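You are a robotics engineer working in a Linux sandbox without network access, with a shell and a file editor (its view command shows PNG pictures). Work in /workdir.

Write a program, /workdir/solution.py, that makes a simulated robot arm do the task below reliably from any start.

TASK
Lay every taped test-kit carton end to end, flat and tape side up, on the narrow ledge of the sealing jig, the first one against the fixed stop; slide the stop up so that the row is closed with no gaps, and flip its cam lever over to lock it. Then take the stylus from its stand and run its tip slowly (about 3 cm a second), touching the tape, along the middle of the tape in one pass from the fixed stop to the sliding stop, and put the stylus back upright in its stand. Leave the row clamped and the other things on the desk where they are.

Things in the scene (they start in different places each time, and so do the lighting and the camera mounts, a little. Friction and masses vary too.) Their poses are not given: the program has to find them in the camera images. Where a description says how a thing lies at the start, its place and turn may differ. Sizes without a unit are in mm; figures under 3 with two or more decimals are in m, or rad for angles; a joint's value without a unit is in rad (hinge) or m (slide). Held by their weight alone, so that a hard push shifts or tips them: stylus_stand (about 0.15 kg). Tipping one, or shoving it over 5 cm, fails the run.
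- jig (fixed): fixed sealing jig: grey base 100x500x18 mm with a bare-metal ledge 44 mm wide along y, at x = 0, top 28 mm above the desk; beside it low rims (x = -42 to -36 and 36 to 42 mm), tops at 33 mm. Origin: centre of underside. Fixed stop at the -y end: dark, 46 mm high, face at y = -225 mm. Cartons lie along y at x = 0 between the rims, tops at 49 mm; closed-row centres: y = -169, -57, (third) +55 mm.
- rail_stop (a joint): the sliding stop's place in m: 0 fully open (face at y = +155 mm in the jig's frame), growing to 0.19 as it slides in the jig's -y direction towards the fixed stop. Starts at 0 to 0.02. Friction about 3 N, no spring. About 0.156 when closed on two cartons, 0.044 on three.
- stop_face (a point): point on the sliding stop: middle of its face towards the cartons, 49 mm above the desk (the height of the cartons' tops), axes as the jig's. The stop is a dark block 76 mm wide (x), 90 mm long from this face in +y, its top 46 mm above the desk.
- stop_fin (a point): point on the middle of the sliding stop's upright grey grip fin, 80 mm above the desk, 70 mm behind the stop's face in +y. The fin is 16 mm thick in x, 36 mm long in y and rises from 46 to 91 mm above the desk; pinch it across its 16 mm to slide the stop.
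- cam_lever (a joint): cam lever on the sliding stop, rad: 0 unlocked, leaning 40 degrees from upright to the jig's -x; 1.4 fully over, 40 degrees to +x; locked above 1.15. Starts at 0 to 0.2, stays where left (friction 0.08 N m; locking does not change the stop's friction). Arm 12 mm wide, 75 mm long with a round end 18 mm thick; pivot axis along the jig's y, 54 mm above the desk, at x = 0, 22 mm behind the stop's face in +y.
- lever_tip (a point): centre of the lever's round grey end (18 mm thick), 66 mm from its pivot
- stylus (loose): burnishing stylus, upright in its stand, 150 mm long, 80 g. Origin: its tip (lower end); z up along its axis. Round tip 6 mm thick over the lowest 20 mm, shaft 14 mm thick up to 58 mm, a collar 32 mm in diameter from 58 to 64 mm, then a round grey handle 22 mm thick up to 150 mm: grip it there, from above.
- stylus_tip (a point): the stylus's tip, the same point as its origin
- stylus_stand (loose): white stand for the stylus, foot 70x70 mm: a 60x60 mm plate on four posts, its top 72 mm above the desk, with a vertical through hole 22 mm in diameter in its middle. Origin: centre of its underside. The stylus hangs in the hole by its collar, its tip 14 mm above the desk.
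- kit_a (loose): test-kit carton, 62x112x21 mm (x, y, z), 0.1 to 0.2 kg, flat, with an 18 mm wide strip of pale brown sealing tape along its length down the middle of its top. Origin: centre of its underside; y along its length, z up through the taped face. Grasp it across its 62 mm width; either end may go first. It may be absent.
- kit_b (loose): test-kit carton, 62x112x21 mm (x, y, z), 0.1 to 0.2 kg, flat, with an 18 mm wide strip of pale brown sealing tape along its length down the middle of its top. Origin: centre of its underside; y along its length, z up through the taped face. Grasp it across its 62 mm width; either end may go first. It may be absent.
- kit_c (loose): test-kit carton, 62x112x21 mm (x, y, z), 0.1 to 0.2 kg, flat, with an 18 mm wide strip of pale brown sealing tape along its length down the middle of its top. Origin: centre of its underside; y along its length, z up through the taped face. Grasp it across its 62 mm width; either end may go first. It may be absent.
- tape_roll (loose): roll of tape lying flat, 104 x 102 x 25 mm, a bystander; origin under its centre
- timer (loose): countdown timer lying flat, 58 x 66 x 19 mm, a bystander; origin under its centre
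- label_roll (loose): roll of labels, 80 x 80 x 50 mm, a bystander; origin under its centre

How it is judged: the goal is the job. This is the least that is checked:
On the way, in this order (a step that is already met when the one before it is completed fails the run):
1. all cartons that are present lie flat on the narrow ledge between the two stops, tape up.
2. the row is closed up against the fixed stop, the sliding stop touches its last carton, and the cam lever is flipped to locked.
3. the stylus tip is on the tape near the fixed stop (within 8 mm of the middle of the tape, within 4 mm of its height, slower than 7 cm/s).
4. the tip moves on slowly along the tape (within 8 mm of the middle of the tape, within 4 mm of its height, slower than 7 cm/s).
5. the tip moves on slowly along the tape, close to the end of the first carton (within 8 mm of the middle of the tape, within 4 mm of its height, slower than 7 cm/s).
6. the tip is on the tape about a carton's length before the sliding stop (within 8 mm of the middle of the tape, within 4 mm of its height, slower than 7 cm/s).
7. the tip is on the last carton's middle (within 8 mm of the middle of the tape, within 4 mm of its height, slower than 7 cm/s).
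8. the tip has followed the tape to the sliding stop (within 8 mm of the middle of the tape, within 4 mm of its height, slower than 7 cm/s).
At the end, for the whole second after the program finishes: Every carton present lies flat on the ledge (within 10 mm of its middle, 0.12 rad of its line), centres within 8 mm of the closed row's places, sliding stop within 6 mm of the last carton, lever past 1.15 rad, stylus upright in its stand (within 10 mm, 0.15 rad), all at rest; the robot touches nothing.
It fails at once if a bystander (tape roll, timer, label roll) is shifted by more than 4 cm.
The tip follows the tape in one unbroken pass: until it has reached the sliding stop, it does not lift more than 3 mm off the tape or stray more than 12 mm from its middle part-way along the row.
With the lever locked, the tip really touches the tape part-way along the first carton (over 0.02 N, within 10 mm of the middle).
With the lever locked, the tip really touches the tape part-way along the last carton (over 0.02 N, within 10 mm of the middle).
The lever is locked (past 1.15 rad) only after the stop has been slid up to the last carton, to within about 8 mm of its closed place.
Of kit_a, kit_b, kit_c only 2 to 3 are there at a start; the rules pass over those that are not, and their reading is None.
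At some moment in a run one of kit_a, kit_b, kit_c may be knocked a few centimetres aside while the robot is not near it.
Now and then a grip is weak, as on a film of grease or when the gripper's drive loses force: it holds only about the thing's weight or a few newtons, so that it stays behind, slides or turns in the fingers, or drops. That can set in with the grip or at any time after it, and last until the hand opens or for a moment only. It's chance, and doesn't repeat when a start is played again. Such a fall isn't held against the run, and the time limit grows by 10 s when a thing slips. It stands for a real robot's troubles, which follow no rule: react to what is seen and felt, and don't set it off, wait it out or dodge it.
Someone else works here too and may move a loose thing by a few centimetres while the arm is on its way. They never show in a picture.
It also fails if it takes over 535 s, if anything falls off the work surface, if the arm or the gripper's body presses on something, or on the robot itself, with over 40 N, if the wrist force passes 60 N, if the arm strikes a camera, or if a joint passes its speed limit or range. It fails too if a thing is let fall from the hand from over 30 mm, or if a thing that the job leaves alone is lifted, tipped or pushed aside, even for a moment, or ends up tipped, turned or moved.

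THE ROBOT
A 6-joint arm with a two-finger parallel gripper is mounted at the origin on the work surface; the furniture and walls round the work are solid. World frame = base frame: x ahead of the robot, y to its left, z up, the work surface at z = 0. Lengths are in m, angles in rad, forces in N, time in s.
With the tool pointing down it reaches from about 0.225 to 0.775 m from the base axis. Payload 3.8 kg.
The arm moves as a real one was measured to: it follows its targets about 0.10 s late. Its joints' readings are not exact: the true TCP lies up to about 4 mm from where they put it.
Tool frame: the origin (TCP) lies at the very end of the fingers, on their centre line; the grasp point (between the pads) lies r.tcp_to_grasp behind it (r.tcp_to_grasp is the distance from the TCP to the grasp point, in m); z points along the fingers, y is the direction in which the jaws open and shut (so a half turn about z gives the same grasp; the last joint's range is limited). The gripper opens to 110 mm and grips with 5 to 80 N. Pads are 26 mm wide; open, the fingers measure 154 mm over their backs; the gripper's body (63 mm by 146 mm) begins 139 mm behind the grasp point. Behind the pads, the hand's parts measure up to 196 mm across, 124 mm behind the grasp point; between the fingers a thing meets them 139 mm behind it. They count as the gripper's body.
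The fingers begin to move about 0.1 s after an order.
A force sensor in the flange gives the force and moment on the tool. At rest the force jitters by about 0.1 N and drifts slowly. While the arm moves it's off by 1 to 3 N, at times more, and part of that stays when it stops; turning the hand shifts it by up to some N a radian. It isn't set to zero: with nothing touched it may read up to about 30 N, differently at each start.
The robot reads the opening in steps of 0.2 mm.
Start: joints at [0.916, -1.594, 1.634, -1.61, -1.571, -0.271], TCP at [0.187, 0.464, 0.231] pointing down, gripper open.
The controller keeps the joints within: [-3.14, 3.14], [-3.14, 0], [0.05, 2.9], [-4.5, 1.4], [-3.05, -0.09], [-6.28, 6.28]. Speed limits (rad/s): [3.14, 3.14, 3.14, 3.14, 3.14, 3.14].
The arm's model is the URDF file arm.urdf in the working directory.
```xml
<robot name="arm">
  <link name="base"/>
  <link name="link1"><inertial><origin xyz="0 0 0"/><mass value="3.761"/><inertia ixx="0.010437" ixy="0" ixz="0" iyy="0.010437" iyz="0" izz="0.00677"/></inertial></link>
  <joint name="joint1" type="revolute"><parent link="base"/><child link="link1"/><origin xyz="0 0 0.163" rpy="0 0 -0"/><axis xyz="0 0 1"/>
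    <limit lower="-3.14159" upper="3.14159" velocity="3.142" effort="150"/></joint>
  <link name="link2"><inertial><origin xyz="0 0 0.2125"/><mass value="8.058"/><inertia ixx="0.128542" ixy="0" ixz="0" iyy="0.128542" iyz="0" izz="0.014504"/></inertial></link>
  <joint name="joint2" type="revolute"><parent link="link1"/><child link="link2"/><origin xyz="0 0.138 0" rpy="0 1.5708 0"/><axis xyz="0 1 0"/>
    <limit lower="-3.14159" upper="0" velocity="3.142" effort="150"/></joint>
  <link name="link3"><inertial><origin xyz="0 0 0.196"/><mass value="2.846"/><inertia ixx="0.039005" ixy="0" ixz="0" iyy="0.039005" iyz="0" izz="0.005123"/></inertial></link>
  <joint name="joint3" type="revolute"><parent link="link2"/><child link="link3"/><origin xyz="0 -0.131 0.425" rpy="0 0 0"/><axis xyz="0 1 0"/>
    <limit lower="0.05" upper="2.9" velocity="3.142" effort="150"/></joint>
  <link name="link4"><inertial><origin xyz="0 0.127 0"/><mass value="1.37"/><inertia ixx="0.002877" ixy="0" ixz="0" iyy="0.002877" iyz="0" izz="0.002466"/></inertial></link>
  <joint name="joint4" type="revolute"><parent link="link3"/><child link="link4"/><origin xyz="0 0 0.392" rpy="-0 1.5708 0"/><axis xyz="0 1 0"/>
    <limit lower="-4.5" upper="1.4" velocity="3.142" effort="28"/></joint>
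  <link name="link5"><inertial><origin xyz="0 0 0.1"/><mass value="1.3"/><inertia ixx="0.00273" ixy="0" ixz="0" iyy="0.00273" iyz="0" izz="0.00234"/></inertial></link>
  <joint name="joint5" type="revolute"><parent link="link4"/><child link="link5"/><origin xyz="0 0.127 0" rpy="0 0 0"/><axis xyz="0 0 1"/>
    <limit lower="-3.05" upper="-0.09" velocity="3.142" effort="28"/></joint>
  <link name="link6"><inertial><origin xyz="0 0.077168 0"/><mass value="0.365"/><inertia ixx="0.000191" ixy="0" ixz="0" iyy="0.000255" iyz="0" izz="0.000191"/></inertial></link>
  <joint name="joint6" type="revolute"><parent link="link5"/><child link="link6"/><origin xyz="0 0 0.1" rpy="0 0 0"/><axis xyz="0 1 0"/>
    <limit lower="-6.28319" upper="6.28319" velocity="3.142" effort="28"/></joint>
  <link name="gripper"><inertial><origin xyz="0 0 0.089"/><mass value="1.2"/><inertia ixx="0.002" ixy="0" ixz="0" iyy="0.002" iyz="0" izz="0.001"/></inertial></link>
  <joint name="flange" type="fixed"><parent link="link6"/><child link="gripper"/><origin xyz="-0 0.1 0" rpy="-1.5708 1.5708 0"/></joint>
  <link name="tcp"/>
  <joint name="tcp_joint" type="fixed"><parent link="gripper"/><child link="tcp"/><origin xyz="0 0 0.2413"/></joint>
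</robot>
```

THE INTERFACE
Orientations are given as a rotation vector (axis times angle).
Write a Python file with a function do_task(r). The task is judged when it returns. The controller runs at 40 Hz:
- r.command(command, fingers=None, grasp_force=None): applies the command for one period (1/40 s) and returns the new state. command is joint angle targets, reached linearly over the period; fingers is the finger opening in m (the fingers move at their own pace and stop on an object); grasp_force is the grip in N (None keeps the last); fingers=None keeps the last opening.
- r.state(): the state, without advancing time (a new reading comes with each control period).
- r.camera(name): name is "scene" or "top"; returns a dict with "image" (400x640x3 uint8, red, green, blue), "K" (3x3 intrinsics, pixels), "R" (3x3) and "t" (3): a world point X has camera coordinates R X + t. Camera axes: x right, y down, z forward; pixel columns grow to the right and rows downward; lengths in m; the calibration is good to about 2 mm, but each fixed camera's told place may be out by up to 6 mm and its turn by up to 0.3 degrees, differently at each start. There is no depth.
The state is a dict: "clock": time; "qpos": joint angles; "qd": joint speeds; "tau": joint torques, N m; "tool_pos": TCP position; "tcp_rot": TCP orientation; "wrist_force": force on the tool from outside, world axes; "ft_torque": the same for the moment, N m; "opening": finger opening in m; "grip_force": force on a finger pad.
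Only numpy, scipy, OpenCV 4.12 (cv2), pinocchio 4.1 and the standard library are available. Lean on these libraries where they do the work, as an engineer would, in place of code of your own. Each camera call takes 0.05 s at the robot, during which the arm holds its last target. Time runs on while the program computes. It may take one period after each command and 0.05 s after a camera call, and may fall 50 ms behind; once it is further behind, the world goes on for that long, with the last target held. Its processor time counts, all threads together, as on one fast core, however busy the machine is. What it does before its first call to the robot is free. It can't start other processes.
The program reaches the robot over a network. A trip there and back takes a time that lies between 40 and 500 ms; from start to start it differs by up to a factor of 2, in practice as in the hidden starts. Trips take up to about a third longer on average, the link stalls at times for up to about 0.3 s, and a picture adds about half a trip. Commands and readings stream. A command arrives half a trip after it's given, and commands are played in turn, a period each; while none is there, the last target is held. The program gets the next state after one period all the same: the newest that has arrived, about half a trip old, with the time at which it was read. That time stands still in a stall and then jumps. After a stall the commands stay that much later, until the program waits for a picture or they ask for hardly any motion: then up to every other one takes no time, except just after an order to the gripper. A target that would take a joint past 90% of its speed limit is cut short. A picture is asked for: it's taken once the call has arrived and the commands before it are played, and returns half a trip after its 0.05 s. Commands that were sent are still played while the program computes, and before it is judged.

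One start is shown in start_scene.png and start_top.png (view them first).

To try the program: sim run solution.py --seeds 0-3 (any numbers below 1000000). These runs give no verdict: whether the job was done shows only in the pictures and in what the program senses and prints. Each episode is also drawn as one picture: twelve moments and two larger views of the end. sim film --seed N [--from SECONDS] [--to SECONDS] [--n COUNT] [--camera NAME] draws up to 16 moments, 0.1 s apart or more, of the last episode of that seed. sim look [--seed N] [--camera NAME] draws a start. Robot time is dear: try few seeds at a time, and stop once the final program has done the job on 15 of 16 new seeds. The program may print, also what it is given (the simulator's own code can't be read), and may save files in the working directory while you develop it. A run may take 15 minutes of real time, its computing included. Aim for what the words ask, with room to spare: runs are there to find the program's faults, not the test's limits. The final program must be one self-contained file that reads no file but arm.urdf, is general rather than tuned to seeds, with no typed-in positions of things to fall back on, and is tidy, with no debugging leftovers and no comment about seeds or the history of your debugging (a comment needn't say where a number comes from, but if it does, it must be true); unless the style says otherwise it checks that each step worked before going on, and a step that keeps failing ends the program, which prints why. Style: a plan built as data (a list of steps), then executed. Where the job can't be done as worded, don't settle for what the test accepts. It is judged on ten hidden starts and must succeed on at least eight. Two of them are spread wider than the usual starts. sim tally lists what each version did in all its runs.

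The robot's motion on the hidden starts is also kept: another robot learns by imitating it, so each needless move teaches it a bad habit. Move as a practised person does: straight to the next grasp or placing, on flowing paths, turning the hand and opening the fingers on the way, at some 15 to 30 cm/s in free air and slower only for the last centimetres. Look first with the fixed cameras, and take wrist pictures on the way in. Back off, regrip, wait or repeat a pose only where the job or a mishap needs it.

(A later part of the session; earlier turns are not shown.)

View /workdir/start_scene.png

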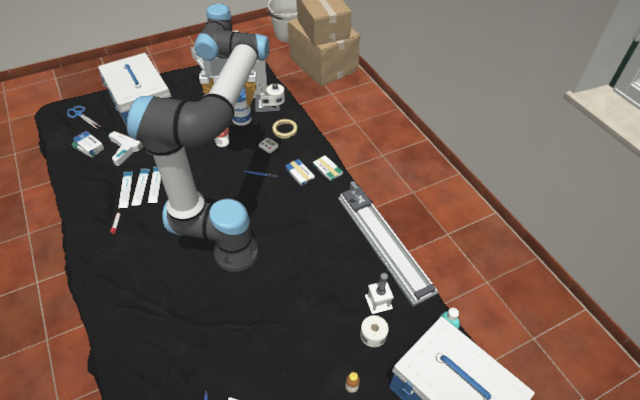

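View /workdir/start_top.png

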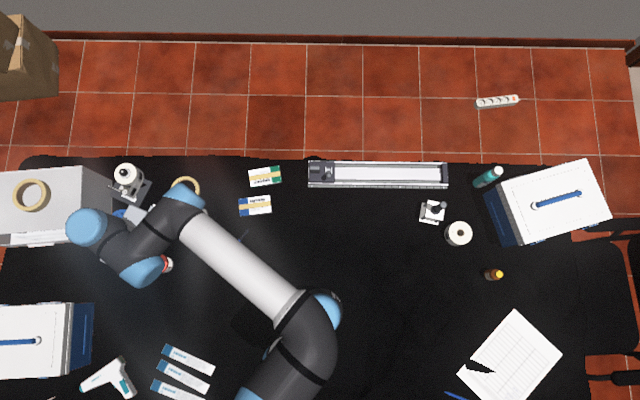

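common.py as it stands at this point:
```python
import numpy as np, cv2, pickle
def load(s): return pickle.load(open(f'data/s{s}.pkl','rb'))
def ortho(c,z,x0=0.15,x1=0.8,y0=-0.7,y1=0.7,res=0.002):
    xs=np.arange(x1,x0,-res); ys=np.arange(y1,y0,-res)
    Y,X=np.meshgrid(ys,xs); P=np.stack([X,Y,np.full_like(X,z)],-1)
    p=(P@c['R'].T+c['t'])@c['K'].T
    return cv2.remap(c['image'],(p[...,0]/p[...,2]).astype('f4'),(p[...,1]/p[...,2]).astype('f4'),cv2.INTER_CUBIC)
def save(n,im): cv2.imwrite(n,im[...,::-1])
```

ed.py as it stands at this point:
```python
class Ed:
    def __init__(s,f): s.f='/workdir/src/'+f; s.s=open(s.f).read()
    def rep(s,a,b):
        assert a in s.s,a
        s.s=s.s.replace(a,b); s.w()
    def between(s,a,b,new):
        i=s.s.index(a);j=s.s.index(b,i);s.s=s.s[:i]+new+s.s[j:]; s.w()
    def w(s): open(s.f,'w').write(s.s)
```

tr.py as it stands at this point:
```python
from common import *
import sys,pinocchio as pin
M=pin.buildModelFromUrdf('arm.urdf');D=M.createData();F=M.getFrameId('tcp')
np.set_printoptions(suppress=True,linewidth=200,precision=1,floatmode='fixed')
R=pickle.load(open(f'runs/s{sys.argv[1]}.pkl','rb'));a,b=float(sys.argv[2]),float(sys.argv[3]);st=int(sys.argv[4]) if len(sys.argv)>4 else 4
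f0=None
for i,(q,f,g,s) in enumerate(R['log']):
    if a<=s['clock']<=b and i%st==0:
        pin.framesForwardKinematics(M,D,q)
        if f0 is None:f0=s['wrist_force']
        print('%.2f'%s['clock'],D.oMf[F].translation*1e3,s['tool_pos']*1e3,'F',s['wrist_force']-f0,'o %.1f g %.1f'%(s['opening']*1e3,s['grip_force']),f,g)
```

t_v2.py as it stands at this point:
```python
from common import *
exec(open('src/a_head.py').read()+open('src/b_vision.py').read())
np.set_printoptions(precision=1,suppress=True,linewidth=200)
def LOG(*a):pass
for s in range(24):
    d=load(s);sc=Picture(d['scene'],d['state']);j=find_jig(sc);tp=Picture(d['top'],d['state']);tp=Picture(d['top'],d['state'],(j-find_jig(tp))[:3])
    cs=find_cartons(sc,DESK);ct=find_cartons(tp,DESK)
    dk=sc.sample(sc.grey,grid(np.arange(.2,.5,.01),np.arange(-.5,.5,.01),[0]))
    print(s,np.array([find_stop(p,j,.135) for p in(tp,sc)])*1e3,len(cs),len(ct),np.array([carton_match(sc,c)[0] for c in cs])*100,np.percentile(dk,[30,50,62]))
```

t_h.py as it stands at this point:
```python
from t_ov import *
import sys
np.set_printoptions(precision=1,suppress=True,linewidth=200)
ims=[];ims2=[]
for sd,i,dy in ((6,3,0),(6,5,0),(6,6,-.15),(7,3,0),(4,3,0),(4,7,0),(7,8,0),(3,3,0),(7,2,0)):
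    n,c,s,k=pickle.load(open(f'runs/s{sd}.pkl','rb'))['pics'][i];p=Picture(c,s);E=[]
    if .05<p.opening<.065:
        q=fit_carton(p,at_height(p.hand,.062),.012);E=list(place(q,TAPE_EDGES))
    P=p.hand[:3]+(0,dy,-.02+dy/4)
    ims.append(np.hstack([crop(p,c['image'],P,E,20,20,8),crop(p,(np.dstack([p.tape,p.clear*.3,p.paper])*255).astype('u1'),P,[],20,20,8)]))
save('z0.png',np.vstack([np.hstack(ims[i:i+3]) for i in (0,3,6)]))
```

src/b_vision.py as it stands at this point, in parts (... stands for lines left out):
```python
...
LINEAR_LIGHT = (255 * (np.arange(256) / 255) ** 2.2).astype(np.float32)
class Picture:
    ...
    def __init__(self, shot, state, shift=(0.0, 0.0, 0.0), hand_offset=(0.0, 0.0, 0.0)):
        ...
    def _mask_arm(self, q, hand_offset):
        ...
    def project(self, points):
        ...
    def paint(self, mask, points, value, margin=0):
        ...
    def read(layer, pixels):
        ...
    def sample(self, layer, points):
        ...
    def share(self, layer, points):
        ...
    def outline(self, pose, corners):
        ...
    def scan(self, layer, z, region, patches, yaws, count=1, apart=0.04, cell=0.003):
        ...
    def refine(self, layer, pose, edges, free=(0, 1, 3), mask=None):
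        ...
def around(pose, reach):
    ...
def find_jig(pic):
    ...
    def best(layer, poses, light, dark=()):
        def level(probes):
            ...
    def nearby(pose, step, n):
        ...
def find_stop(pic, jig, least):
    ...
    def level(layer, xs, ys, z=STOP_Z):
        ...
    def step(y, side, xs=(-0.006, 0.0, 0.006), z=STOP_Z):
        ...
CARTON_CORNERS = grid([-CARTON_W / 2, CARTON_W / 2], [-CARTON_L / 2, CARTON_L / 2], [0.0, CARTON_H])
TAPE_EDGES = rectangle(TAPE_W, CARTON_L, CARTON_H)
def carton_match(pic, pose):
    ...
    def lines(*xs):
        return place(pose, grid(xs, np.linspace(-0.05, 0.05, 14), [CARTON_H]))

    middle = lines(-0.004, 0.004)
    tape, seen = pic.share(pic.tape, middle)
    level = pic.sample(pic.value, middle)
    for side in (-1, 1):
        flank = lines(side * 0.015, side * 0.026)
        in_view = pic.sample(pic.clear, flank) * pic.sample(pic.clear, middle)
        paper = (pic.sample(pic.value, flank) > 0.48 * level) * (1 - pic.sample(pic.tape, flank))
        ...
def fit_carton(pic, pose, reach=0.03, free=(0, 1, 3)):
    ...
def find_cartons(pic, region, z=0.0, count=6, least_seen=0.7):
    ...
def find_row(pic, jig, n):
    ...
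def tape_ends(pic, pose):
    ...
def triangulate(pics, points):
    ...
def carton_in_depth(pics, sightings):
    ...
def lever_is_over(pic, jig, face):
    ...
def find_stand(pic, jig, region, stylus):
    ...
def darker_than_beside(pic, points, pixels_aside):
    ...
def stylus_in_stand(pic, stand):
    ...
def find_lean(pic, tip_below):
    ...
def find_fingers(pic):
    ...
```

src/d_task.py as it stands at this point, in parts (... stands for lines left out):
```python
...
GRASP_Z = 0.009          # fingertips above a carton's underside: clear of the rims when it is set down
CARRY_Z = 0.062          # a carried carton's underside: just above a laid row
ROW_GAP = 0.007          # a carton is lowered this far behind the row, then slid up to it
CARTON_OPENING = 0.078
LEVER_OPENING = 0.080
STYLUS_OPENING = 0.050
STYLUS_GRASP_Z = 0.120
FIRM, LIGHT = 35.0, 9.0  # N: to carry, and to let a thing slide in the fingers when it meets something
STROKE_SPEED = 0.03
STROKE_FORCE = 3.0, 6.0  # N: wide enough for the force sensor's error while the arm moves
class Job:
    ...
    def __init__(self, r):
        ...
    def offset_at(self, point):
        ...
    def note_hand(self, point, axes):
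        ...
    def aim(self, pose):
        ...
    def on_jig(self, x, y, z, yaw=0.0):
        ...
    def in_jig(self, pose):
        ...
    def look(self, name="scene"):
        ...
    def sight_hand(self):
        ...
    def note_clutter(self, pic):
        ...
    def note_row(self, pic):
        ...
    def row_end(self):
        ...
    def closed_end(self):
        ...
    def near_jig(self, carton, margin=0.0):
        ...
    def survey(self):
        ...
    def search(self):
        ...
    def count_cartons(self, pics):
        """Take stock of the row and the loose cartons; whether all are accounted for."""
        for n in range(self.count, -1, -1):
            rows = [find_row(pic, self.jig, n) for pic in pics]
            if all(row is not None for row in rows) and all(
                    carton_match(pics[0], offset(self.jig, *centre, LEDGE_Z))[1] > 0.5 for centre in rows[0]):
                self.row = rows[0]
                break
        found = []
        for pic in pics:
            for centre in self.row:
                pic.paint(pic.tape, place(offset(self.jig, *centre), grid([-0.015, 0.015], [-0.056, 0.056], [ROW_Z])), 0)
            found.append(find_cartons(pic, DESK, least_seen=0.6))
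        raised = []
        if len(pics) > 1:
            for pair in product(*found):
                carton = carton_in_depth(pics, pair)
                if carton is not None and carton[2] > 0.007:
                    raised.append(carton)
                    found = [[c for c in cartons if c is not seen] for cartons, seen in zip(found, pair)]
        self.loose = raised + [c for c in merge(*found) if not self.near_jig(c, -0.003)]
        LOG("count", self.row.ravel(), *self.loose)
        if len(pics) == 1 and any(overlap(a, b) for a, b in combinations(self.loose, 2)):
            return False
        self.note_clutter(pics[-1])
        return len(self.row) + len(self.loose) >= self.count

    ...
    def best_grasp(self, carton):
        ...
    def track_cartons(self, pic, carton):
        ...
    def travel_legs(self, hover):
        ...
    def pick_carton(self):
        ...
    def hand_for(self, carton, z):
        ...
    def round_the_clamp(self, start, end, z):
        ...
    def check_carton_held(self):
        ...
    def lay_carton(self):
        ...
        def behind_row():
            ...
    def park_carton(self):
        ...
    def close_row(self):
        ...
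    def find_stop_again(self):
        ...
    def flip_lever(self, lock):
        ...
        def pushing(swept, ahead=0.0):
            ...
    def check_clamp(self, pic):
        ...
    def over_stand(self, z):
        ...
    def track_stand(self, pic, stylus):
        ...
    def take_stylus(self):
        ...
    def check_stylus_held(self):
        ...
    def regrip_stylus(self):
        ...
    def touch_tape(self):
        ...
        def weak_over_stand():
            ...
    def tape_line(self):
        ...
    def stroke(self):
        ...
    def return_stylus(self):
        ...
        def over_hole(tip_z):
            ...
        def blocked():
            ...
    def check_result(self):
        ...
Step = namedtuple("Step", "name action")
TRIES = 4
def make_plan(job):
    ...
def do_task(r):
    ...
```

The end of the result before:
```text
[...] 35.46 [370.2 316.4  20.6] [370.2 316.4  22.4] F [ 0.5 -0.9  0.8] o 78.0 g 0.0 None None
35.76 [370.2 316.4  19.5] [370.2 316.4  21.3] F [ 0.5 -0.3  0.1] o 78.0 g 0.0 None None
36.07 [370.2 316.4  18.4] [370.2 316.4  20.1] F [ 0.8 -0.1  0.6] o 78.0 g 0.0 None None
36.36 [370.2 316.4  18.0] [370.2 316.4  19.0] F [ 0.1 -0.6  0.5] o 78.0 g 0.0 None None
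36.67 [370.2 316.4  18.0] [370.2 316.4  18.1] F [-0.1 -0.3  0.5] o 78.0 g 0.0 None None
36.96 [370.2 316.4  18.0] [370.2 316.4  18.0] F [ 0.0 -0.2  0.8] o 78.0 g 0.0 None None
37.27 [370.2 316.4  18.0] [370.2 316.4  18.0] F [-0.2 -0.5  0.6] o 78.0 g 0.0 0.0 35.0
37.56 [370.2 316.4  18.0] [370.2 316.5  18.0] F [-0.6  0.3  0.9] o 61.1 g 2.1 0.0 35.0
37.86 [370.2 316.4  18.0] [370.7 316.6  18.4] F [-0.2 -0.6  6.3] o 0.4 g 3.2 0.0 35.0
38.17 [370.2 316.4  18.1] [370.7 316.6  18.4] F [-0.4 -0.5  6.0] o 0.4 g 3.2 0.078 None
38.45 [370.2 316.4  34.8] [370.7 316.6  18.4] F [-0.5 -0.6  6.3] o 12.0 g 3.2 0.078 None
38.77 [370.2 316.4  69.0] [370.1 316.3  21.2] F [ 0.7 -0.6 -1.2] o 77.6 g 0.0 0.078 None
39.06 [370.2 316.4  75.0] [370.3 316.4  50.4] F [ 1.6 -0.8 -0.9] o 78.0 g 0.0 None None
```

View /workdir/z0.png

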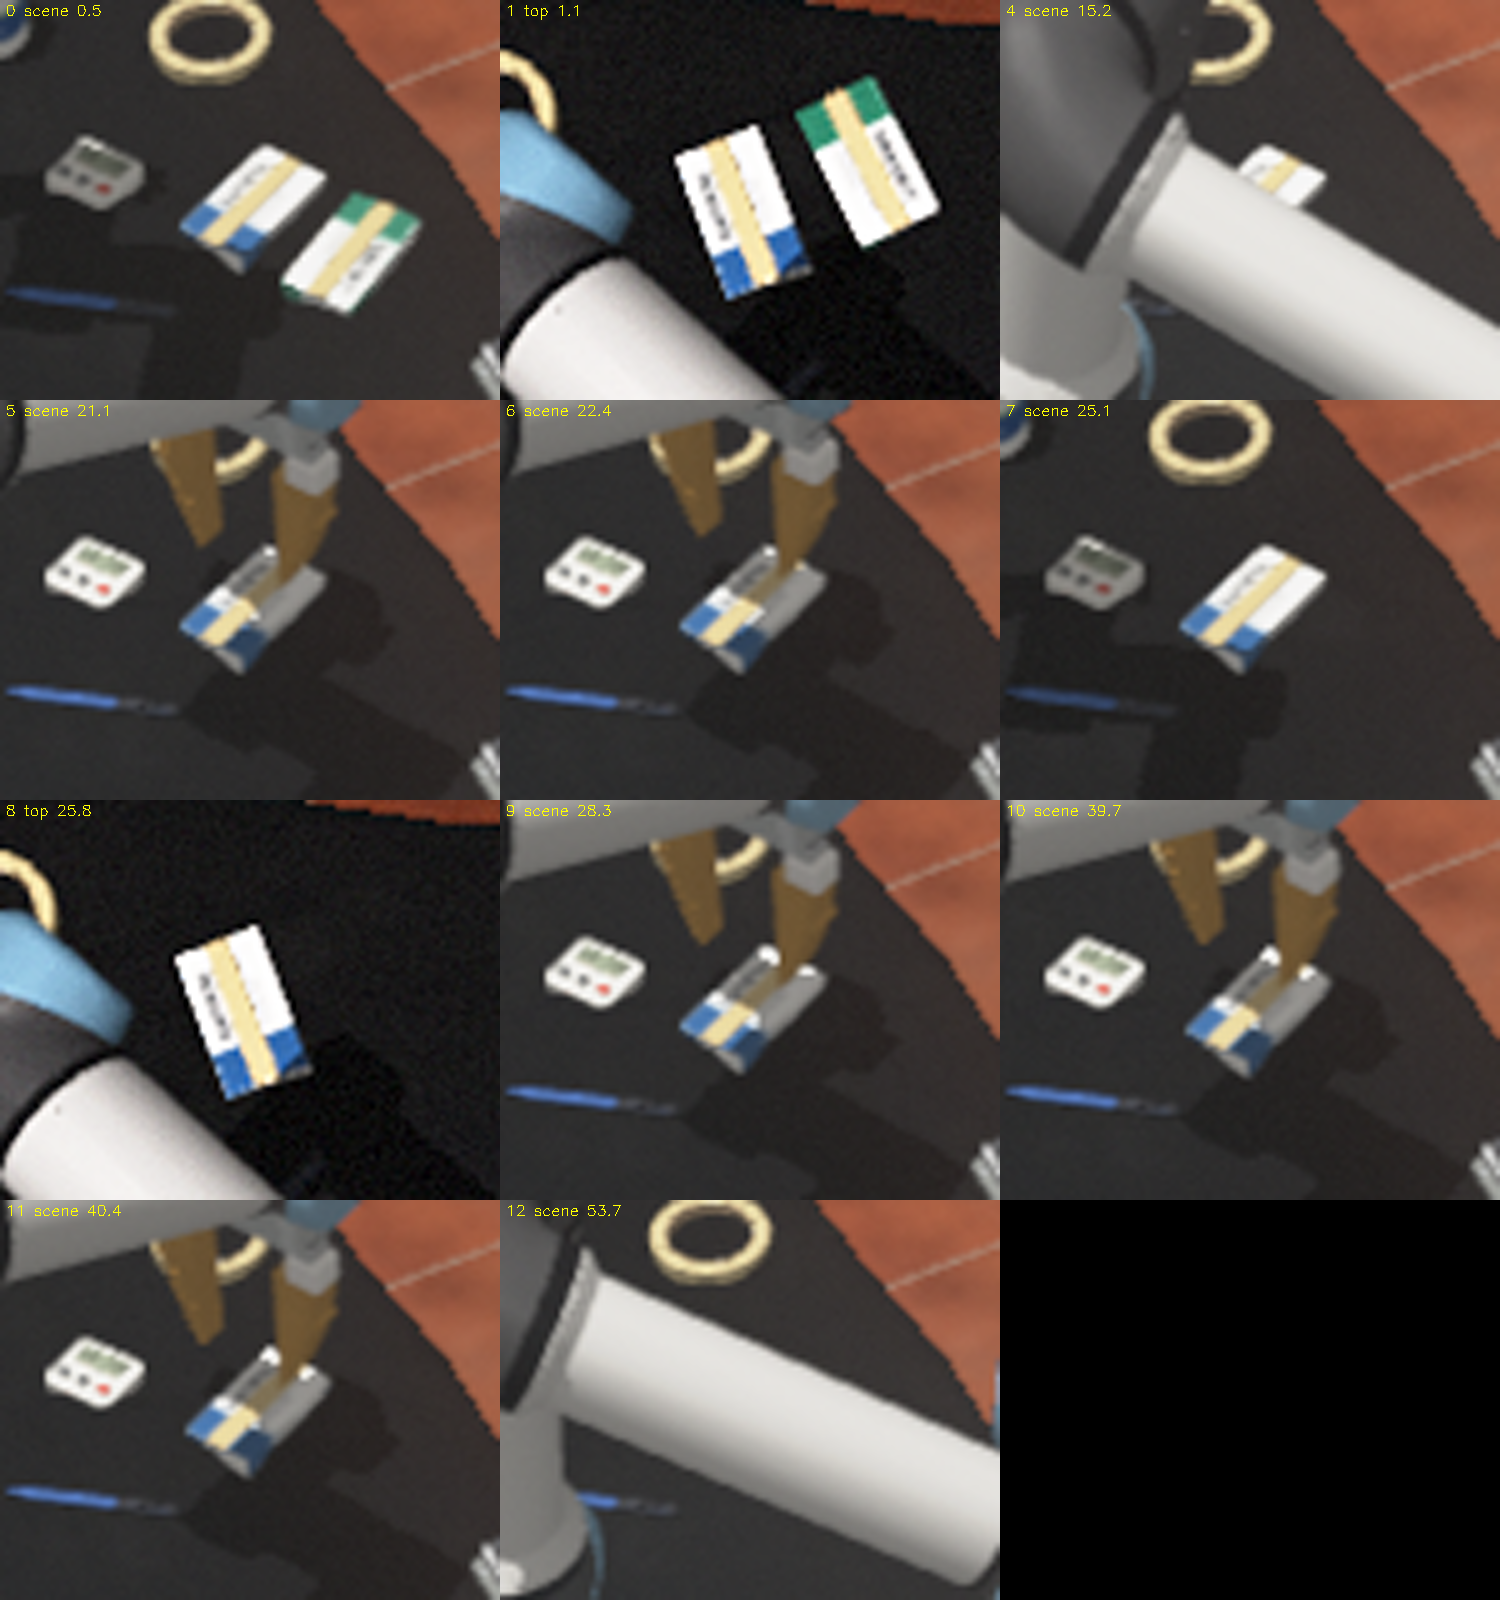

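```bash
cd /workdir; cat > t_m.py <<'E'
from common import *
exec(open('src/a_head.py').read()+open('src/b_vision.py').read())
np.set_printoptions(precision=2,suppress=True,linewidth=220)
def LOG(*a):pass
import glob
for sd in range(4,40):
    try:R=pickle.load(open(f'runs/s{sd}.pkl','rb'))
    except: continue
    out=[]
    for k,pi,a in R['notes']:
        if a[0]=='fingers': off=a[2] if a[2] is not None else np.zeros(3)
        if a[0]=='hover':
            n,c,s,_=R['pics'][pi-1];p=Picture(c,s,hand_offset=off);ref=a[1] if a[2] is None else a[2]
            f=find_cartons(p,around(a[1],.2),count=5,least_seen=.4)
            g=[x for x in f if distance(x,ref)<.02]
            out.append('%.2f %.2f n%d %s'%(*carton_match(p,g[0] if g else ref),len(f),'%.1f'%(distance(g[0],ref)*1e3) if g else 'MISS'))
    print(sd,' | '.join(out))
for sd in range(24):
    d=load(sd);print([len(find_cartons(Picture(d[n],d['state']),DESK)) for n in('scene','top')],end='')
E
python3 t_m.py; python3 - <<'E'
from ed import Ed
e=Ed('b_vision.py')
e.rep("(pic.sample(pic.value, flank) > 0.48 * level)","(pic.sample(pic.value, flank) > np.minimum(0.48 * level, 70))")
E
echo; python3 t_m.py
```

```text
Traceback (most recent call last):
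  File "/workdir/t_m.py", line 13, in <module>
    n,c,s,_=R['pics'][pi-1];p=Picture(c,s,hand_offset=off);ref=a[1] if a[2] is None else a[2]
                              ~~~~~~~^^^^^^^^^^^^^^^^^^^^^
  File "<string>", line 148, in __init__
ValueError: operands could not be broadcast together with shapes (4,) (3,) 
Traceback (most recent call last):
  File "/workdir/t_m.py", line 13, in <module>
    n,c,s,_=R['pics'][pi-1];p=Picture(c,s,hand_offset=off);ref=a[1] if a[2] is None else a[2]
                              ~~~~~~~^^^^^^^^^^^^^^^^^^^^^
  File "<string>", line 148, in __init__
ValueError: operands could not be broadcast together with shapes (4,) (3,)
```

```bash
cd /workdir; sed -i 's/range(4,40)/range(10,40)/' t_m.py; python3 t_m.py; echo; echo OLD; sed "s/open('src\/b_vision.py').read()/open('src\/b_vision.py').read().replace('np.minimum(0.48 * level, 70)','0.48*level')/" t_m.py > t_m0.py; python3 t_m0.py
```

```text
10 0.98 1.00 n2 0.2 | 0.96 0.62 n1 0.1
11 0.97 0.62 n2 1.3 | 1.00 1.00 n1 0.4 | 0.99 0.82 n1 1.4
12 1.00 1.00 n2 0.6 | 1.00 0.77 n3 0.2 | 1.00 1.00 n1 0.2
13 0.99 0.73 n2 0.4 | 0.99 0.74 n1 0.8
14 0.99 0.89 n3 0.9 | 0.99 1.00 n2 1.7 | 1.00 0.70 n1 5.6
15 1.00 1.00 n2 0.0 | 1.00 0.75 n2 0.0 | 0.99 0.94 n1 0.0
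16 1.00 1.00 n2 1.0 | 1.00 0.64 n2 0.7 | 0.98 0.88 n1 0.5
17 1.00 1.00 n2 0.7 | 1.00 0.60 n1 0.7 | 0.97 0.82 n1 1.3 | 0.97 0.84 n1 1.0
18 0.99 0.71 n3 0.5 | 0.97 0.94 n2 0.0 | 0.99 0.73 n1 1.4 | 1.00 0.68 n1 0.0
19 1.00 0.96 n3 0.2 | 1.00 1.00 n2 0.0 | 0.99 0.79 n1 0.0
20 1.00 0.88 n2 0.0 | 1.00 0.64 n1 0.0
21 0.99 0.99 n3 0.1 | 1.00 1.00 n2 0.0 | 1.00 0.92 n2 0.1
[3, 3][2, 2][3, 2][3, 3][3, 3][3, 3][2, 2][2, 1][2, 1][3, 2][2, 2][3, 3][3, 3][2, 2][3, 3][3, 3][3, 3][3, 3][2, 2][3, 2][2, 2][3, 2][3, 3][2, 1]
OLD
10 0.98 1.00 n2 0.2 | 0.96 0.62 n1 0.1
11 0.97 0.62 n2 1.3 | 1.00 1.00 n1 0.4 | 0.99 0.82 n1 1.4
12 1.00 1.00 n2 0.6 | 1.00 0.77 n3 0.2 | 1.00 1.00 n1 0.2
13 0.99 0.73 n2 0.4 | 0.99 0.74 n1 0.8
14 0.99 0.89 n3 0.9 | 0.99 1.00 n2 1.7 | 1.00 0.70 n1 5.6
15 1.00 1.00 n2 0.0 | 1.00 0.75 n2 0.0 | 0.99 0.94 n1 0.0
16 1.00 1.00 n2 1.0 | 1.00 0.64 n2 0.7 | 0.98 0.88 n1 0.5
17 1.00 1.00 n2 0.7 | 1.00 0.60 n1 0.7 | 0.97 0.82 n1 1.3 | 0.97 0.84 n1 1.0
18 0.99 0.71 n3 0.5 | 0.97 0.94 n2 0.0 | 0.73 0.71 n0 MISS | 0.88 0.68 n1 0.0
19 1.00 0.96 n3 0.2 | 1.00 1.00 n2 0.0 | 0.99 0.79 n1 0.0
20 1.00 0.88 n2 0.0 | 1.00 0.64 n1 0.0
21 0.99 0.99 n3 0.1 | 1.00 1.00 n2 0.0 | 1.00 0.92 n2 0.1
[3, 3][2, 2][3, 2][3, 3][3, 3][3, 3][2, 2][2, 1][2, 1][3, 2][2, 2][3, 3][3, 3][2, 2][3, 3][3, 3][3, 3][3, 3][2, 2][3, 2][2, 2][3, 2][3, 3][2, 1]
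```

```bash
cd /workdir; python3 - <<'E'
from ed import Ed
e=Ed('d_task.py')
e.rep("if carton is not None and carton[2] > 0.007:","if carton is not None and carton[2] > (0.007 if self.near_jig(carton) else 0.014):")
e.rep('''        if len(pics) == 1 and any(overlap(a, b) for a, b in combinations(self.loose, 2)):
            return False
        self.note_clutter(pics[-1])
        return len(self.row) + len(self.loose) >= self.count
''','''        piled = len(pics) == 1 and any(overlap(a, b) for a, b in combinations(self.loose, 2))
        if piled or len(self.row) + len(self.loose) < self.count:
            return False
        self.note_clutter(pics[-1])
        return True
''')
E
python3 tr.py 18 5 8 3; cat >> src/z_dev.py <<'E'
_INJECT = None
E
cat > go2.sh <<'E'
#!/bin/bash
cd /workdir; cat src/a_head.py src/b_vision.py src/c_arm.py src/d_task.py src/z_dev.py $2 > dev.py
sim run dev.py --seeds $1 > out.txt 2>&1
awk '/^seed [0-9]+:/{s=$2;sub(":","",s)} /SAVED/{system("mv "$2" runs/s"s".pkl");next} / grasp \[0. 0. 9.\] 4.0|drawn| row \[\]|hover \[|ball|handle|stand score|fingers \[|    fingers/{next} {print}' out.txt
E
chmod +x go2.sh
```

```text
5.04 [447.5 254.5  33.3] [426.0 236.9  64.1] F [0.0 0.0 0.0] o 78.0 g 0.0 None None
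5.12 [448.5 255.2  27.8] [427.9 238.5  61.9] F [0.3 0.2 1.2] o 78.0 g 0.0 None None
5.20 [448.7 255.5  22.6] [431.2 241.1  58.1] F [ 0.8 -0.4  0.9] o 78.0 g 0.0 None None
5.28 [448.8 255.5  17.6] [435.6 244.7  52.9] F [1.1 0.1 0.8] o 78.0 g 0.0 None None
5.35 [448.8 255.5  13.5] [440.2 248.4  46.8] F [1.7 0.6 0.5] o 78.0 g 0.0 None None
5.42 [448.8 255.5  10.8] [444.2 251.7  40.6] F [ 0.8  1.1 -0.2] o 78.0 g 0.0 None None
5.50 [448.8 255.5   9.5] [446.8 253.8  34.6] F [1.8 0.8 0.4] o 78.0 g 0.0 None None
5.58 [448.8 255.5   9.1] [448.1 254.9  29.0] F [1.6 1.0 0.9] o 78.0 g 0.0 None None
5.65 [448.8 255.5   9.0] [448.6 255.3  23.7] F [ 1.4  0.8 -0.0] o 78.0 g 0.0 None None
5.72 [448.8 255.5   9.0] [448.7 255.4  19.3] F [1.5 0.3 0.6] o 78.0 g 0.0 0.0 35.0
5.79 [448.8 255.5   9.0] [448.7 255.5  15.0] F [ 0.1  1.0 -0.3] o 78.0 g 0.0 0.0 35.0
5.88 [448.8 255.5   9.0] [448.7 255.4  11.5] F [0.2 0.9 0.3] o 78.0 g 0.0 0.0 35.0
5.95 [448.8 255.5   9.0] [448.7 255.4   9.8] F [0.5 0.5 0.6] o 78.0 g 0.0 0.0 35.0
6.02 [448.8 255.5   9.0] [448.7 255.4   9.2] F [0.7 0.9 0.9] o 78.0 g 0.0 0.0 35.0
6.10 [448.8 255.5   9.0] [448.7 255.5   9.0] F [0.6 0.9 0.9] o 78.0 g 0.0 0.0 35.0
6.17 [448.8 255.5   9.0] [448.8 255.5   9.0] F [0.6 0.5 0.7] o 71.1 g 0.0 0.0 35.0
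6.22 [448.8 255.5   9.0] [448.8 255.5   9.0] F [0.6 0.3 0.1] o 60.1 g 35.0 0.0 35.0
6.33 [448.8 255.5   9.0] [448.8 255.5   9.0] F [0.9 0.4 0.3] o 60.1 g 35.0 0.0 35.0
6.40 [448.8 255.5   9.0] [448.8 255.5   9.0] F [0.8 0.2 0.7] o 59.7 g 19.3 0.0 35.0
6.47 [448.8 255.5   9.1] [448.8 255.5   9.0] F [0.8 0.5 0.6] o 62.1 g 3.0 None None
6.53 [448.8 255.5   9.6] [448.8 255.5   9.0] F [0.8 0.2 0.8] o 62.1 g 2.6 None None
6.62 [448.8 255.5  11.4] [448.8 255.5   9.0] F [0.7 0.3 0.4] o 62.1 g 2.5 None None
6.70 [448.8 255.5  15.8] [448.8 255.5   9.0] F [1.1 0.5 0.6] o 62.1 g 2.5 None None
6.77 [448.8 255.5  23.0] [448.8 255.5   9.0] F [1.0 0.5 0.6] o 62.1 g 2.5 None None
6.84 [448.6 255.1  31.7] [448.8 255.5   9.0] F [0.7 0.4 0.5] o 62.1 g 2.5 None None
6.92 [448.0 253.9  38.4] [448.8 255.5   9.1] F [1.1 0.4 0.1] o 62.1 g 2.5 None None
7.00 [447.4 252.8  41.5] [448.7 255.4   9.6] F [0.7 0.6 0.2] o 62.1 g 2.5 None None
7.08 [447.3 252.6  41.9] [448.6 255.4  11.3] F [ 0.6 -0.0 -0.9] o 62.1 g 2.5 None None
7.14 [447.3 252.6  41.9] [448.6 255.4  14.6] F [ 1.0  1.1 -1.0] o 61.7 g 2.5 None None
7.22 [447.3 252.6  41.9] [448.6 255.4  20.8] F [ 0.2  1.4 -0.2] o 50.8 g 0.0 None None
7.28 [447.3 252.6  41.9] [448.6 255.2  27.9] F [0.5 1.0 0.2] o 12.8 g 0.0 None None
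7.37 [447.3 252.6  41.9] [448.3 254.3  36.0] F [1.1 0.8 0.2] o 2.2 g 0.0 None None
7.45 [447.3 252.6  41.9] [447.8 253.2  40.5] F [1.4 1.2 0.7] o 0.4 g 0.0 None None
7.52 [447.3 252.6  41.9] [447.6 252.8  41.6] F [ 1.3  0.4 -0.1] o 0.4 g 0.0 None None
7.60 [447.3 252.6  41.9] [447.4 252.6  41.9] F [ 1.4  0.9 -0.9] o 0.4 g 0.0 None None
7.67 [447.3 252.6  41.9] [447.4 252.6  41.9] F [ 1.3  0.8 -0.4] o 0.4 g 0.0 None None
7.74 [447.3 252.6  41.9] [447.3 252.6  41.9] F [ 1.5  0.8 -0.6] o 0.4 g 0.0 None None
7.82 [447.3 252.6  41.9] [447.3 252.6  41.9] F [ 1.3  0.9 -0.5] o 0.4 g 0.0 0.078 None
7.90 [447.3 252.6  42.0] [447.3 252.6  41.9] F [ 1.2  1.1 -0.5] o 0.4 g 0.0 0.078 None
7.97 [447.3 252.6  42.8] [447.3 252.6  41.9] F [ 1.4  0.6 -0.6] o 0.4 g 0.0 0.078 None
```

```bash
cd /workdir; cat > inj.tpl <<'E'
_cmd = _Proxy.command
_S = dict(n=0, was=False, left=None)
def _command(s, q, f=None, g=None):
    st = _REC['log'][-1][3] if _REC['log'] else None
    if st is not None:
        held = st['grip_force'] > 20 and st['opening'] > 0.05
        _S['n'] += held and not _S['was']; _S['was'] = held
        pin.framesForwardKinematics(MODEL, DATA, np.array(q)); p = DATA.oMf[TCP].translation
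        if _S['left'] is None and held and _S['n'] == NTH and p[1] < YY:
            _S['left'] = 8; LOG('INJECT', p.copy())
    if _S['left']:
        _S['left'] -= 1; f = 0.066 if _S['left'] else 0.0
    return _cmd(s, q, f, g)
_Proxy.command = _command
E
for c in "22 1 0.17" "23 2 -0.10" "24 1 0.02" "25 2 -0.2"; do set -- $c; sed "s/NTH/$2/;s/YY/$3/" inj.tpl > inj.py; ./go2.sh $1 inj.py; done
```

```text
seed 22: ran (86.07 s, 1.01 s of it while the program computed)
  peaks (forces smoothed over 0.04 s; joint_speed as a share of its limit): {'wrist_N': 22.85, 'joint_speed': 0.57}
  printed:
       0.5 survey [ 466.  -194.7    0.    21.9] 144.0 [ 315.4 -299.1    0.   199.7] [ 459.7  222.6    0.  2965.9] [360.  326.    0.  767.6] [ 465.4  385.7    0.  3029.6]
       7.1 INJECT [426.3 169.6  59. ]
    8.4 s, lay carton 1: the carton slipped from the fingers
       9.0 row bad 0.6 37.1 0.0 1000.0
       9.0 row bad -7.0 9.2 0.0 1000.0
       9.0 row bad -3.3 31.4 0.0 1000.0
       9.0 count []
      13.2 row bad 1.2 19.8 0.0 1000.0
      13.2 row bad 7.2 23.3 0.0 1000.0
      13.2 row bad -6.5 -23.3 0.0 1000.0
      13.2 row bad 6.9 -16.3 0.0 1000.0
      13.2 row bad -2.5 49.5 0.0 1000.0
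      13.2 row bad 5.4 -38.2 0.0 1000.0
      13.2 count [] [ 411.5  145.7    0.  3033.4] [ 465.4  385.7    0.  3030. ] [360. 326.   0. 767.]
      21.9 held [  469.5  -356.5    62.  -3119.7] [-2.5 -0.1  0.   0. ] [999.7 537.9] False
      27.9 row [  -0.3 -168. ]
      33.7 held [  467.   -243.6    62.  -3119.7] [ 0.1 -0.9  0.   0. ] [998.9 621.7] False
      33.7 row [  -0.4 -168. ]
      39.4 row [  -0.2 -168.    -0.   -56. ]
      45.2 held [  464.6  -131.6    62.  -3119.7] [ 1.  -2.5  0.   0. ] [999.9 680.8] False
      45.2 row [  -0.2 -167.    -0.1  -55. ]
      49.5 row [  -0.2 -167.     0.   -55.    -0.3   57. ]
      53.8 stop [ 467.6  -11.3   61.  3163.5] [ 468.2  -10.8   61.1 3163.5] [ 467.7  -15.8   61.  3163.5] False
      57.4 lever [ 542.5  -57.6   96.5 3163.5] [ 545.4  -57.4  101.7 3163.5] [ 551.9  -57.4  102.3 3163.5]
      59.6 row [  -1.6 -168.    -1.1  -56.    -0.8   56. ]
      59.6 clamp 111.0 111.0 True
      60.2 stand [ 315.4 -299.1    0.   199.7] [ 315.2 -299.     0.   197.5]
      66.1 touch [ 477.  -408.9  155.  4734.3] [ 477.  -408.9  154.6 4734.3] [ 477.  -408.9  153.2 4734.3] False
      77.3 stroked -0.2 False [2.  2.2 2.9 3.6 4. ]
      79.1 stand [ 315.2 -299.     0.   197.5] [ 315.2 -299.2    0.   207.3]
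      79.1 lean -20.0
      83.2 stand [ 315.2 -299.2    0.   207.3] [ 315.2 -299.     0.   200.5]
      83.9 row [  -1.5 -168.    -1.1  -56.    -0.8   56. ]
      83.9 clamp 111.0 111.0 True
    The row is clamped and burnished, and the stylus is back in its stand.
1 run
seed 23: ran (82.43 s, 0.97 s of it while the program computed)
  peaks (forces smoothed over 0.04 s; joint_speed as a share of its limit): {'wrist_N': 27.09, 'joint_speed': 0.57}; upsets: ['kit_a was moved 27 mm at 2.7 s', 'kit_c knocked at 47.2 s']
  printed:
       0.5 survey [ 480.9 -165.4    0.   -64.1] 139.0 [ 350.3 -315.6    0.  1400.6] [ 423.4  289.8    0.  2688.8] [ 315.1  343.7    0.  1239.4]
       9.6 held [ 470.5 -326.9   62.  3077.5] [-2.7 -3.9  0.   0. ] [999.4 658.5] False
      15.8 row [   0.5 -169. ]
      20.7 INJECT [ 434.4 -100.2   71. ]
    22.0 s, lay carton 2: the carton slipped from the fingers
      22.6 count [   0.5 -169. ]
      28.0 row bad 0.9 -19.8 26.8 1000.0
      28.0 row bad 3.6 -44.4 0.8 1000.0
      28.0 count [   0.5 -169. ] [ 456.5 -113.5   36.5 3318.6]
      31.9 grasp [0. 0. 9.] -1000.0
      43.0 held [ 477.6 -215.2   62.  3077.5] [-0.4 -0.5  0.   0. ] [996.  647.3] False
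      43.0 row [   0.3 -168. ]
      47.7 row [   0.1 -168.    -3.6  -56. ]
      54.1 stop [ 485.5  -95.4   61.  3077.5] [ 483.9  -97.5   60.6 3077.5] [ 485.1 -102.7   61.  3077.5] False
      57.6 lever [ 555.5 -148.3   96.5 3077.5] [ 556.5 -148.3  101.8 3077.5] [ 563.2 -148.8  102.3 3077.5]
      59.7 row [   0.  -169.    -4.2  -57. ]
      59.7 clamp -0.0 -1.0 True
      60.4 stand [ 350.3 -315.6    0.  1400.6] [ 350.3 -315.5    0.  1405.9]
      66.2 touch [ 466.4 -382.9  155.  4648.3] [ 466.4 -383.   154.4 4648.3] [ 466.4 -382.9  153.  4648.3] False
      73.8 stroked -0.1 False [1.9 2.2 2.8 3.3 3.8]
      75.3 stand [ 350.3 -315.5    0.  1405.9] [ 350.  -316.2    0.  1400.7]
      75.3 lean 10.0
      79.5 stand [ 350.  -316.2    0.  1400.7] [ 350.3 -315.6    0.  1402.6]
      80.2 row [   0.  -169.    -4.2  -57. ]
      80.2 clamp -0.0 -1.0 True
    The row is clamped and burnished, and the stylus is back in its stand.
1 run
seed 24: ran (91.75 s, 1.91 s of it while the program computed)
  peaks (forces smoothed over 0.04 s; joint_speed as a share of its limit): {'wrist_N': 22.31, 'joint_speed': 0.59}; upsets: ['kit_b was moved 35 mm at 2.5 s', 'kit_b knocked at 38.8 s']
  printed:
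       0.6 survey [ 467.1 -183.     0.     5. ] 151.0 [ 314.  -352.8    0.  1325. ] [295.5 313.2   0.  862.7] [ 414.1  212.3    0.  1090.4]
       7.6 INJECT [354.   17.7  71. ]
    8.9 s, lay carton 1: the carton slipped from the fingers
       9.5 row bad 1.5 1.8 0.0 1000.0
       9.5 count [] [353.8 -15.2   0.  757.6]
      14.4 row bad 1.5 2.6 0.0 1000.0
      14.4 row bad 4.1 -17.5 0.0 1000.0
      14.4 row bad 1.5 2.6 0.0 1000.0
      14.4 row bad 3.7 9.8 0.0 1000.0
      14.4 count [] [264.4 300.3   0.  872.1] [354.4 -16.    0.  754.5]
      22.6 held [  467.8  -344.9    62.  -3136.6] [0.3 3.3 0.  0. ] [999.6 554.7] False
      28.8 row [   0.2 -168. ]
      34.6 held [  467.2  -231.9    62.  -3136.6] [0.3 1.8 0.  0. ] [1000.   601.6] False
      34.6 row [   0.2 -167. ]
      39.3 row [   0.2 -168.    -0.3  -56. ]
      45.6 stop [ 472.5 -109.6   61.  3146.6] [ 472.5 -110.    60.9 3146.6] [ 472.5 -115.7   61.  3146.6] False
      49.5 lever [ 546.2 -157.2   96.5 3146.6] [ 549.8 -157.1  101.6 3146.6] [ 557.6 -157.1  102.3 3146.6]
      51.6 row bad -3.1 1.3 618.7 1000.0
      51.6 row None
    52.3 s, take the stylus: a carton does not lie flat on the ledge
      52.9 count [   0.2 -168. ]
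      58.1 row bad -3.2 1.8 637.4 1000.0
      58.1 count [   0.2 -165. ]
    58.8 s, find the cartons: a carton is not to be seen, tape up, anywhere on the desk
      59.5 count [   0.2 -167.    -0.3  -55. ]
      64.3 row bad -3.2 2.2 629.7 1000.0
      64.3 row None
    65.0 s, take the stylus: a carton does not lie flat on the ledge
      65.5 count [   0.2 -168. ]
      70.8 row bad -3.2 3.7 644.6 1000.0
      70.8 count [   0.2 -165. ]
    71.4 s, find the cartons: a carton is not to be seen, tape up, anywhere on the desk
      72.2 count [   0.2 -167.    -0.3  -55. ]
      77.0 row bad -3.2 0.1 635.3 1000.0
      77.0 row None
    77.6 s, take the stylus: a carton does not lie flat on the ledge
      78.2 count [   0.2 -168. ]
      83.4 row bad -3.2 0.7 642.4 1000.0
      83.4 count [   0.2 -165. ]
    84.0 s, find the cartons: a carton is not to be seen, tape up, anywhere on the desk
      84.8 count [   0.2 -167.    -0.3  -55. ]
      89.6 row bad -3.2 2.5 621.3 1000.0
      89.6 row None
    90.2 s, take the stylus: a carton does not lie flat on the ledge
    Giving up: 'take the stylus' has failed 4 times.
1 run
seed 25: ran (71.78 s, 0.92 s of it while the program computed)
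  peaks (forces smoothed over 0.04 s; joint_speed as a share of its limit): {'wrist_N': 22.06, 'joint_speed': 0.56}
  printed:
       0.6 survey [ 466.3 -212.6    0.   -25.7] 151.0 [ 336.9 -333.4    0.   164.8] [ 358.7  295.4    0.  1937.3] [ 445.5  175.8    0.  2356.6]
      10.2 held [ 462.  -374.4   62.  3115.8] [-3.9 -1.2  0.   0. ] [1000.   590.4] False
      16.4 row [   0.1 -168. ]
      21.9 INJECT [ 458.7 -201.4   71. ]
    23.3 s, lay carton 2: the carton slipped from the fingers
      23.9 count [   0. -168.]
      29.7 count [   0.1 -168.    -2.3  -16. ]
      33.6 row [   0.1 -168.    -2.4  -16. ]
      41.7 stop [ 470.2 -133.6   61.  3115.9] [ 470.9 -135.3   61.  3115.9] [ 470.1 -140.6   61.  3115.9] False
      45.7 lever [ 543.  -183.6   96.5 3115.9] [ 545.8 -183.6  101.8 3115.9] [ 552.5 -183.9  102.3 3115.9]
      47.8 row [   0.  -169.    -2.9  -57. ]
      47.8 clamp -2.0 -1.0 True
      48.6 stand [ 336.9 -333.4    0.   164.8] [ 337.  -333.3    0.   161.4]
      55.1 touch [ 465.  -421.5  155.  4686.7] [ 465.  -421.5  154.6 4686.7] [ 465.  -421.5  153.2 4686.7] False
      62.6 stroked -0.2 False [1.6 2.  2.6 3.1 3.4]
      64.1 stand [ 337.  -333.3    0.   161.4] [ 336.9 -333.4    0.   165.3]
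      64.1 lean -20.0
      68.5 stand [ 336.9 -333.4    0.   165.3] [ 337.  -333.3    0.   160.2]
      69.3 row [   0.  -169.    -2.9  -57. ]
      69.3 clamp -2.0 -1.0 True
    The row is clamped and burnished, and the stylus is back in its stand.
1 run
```

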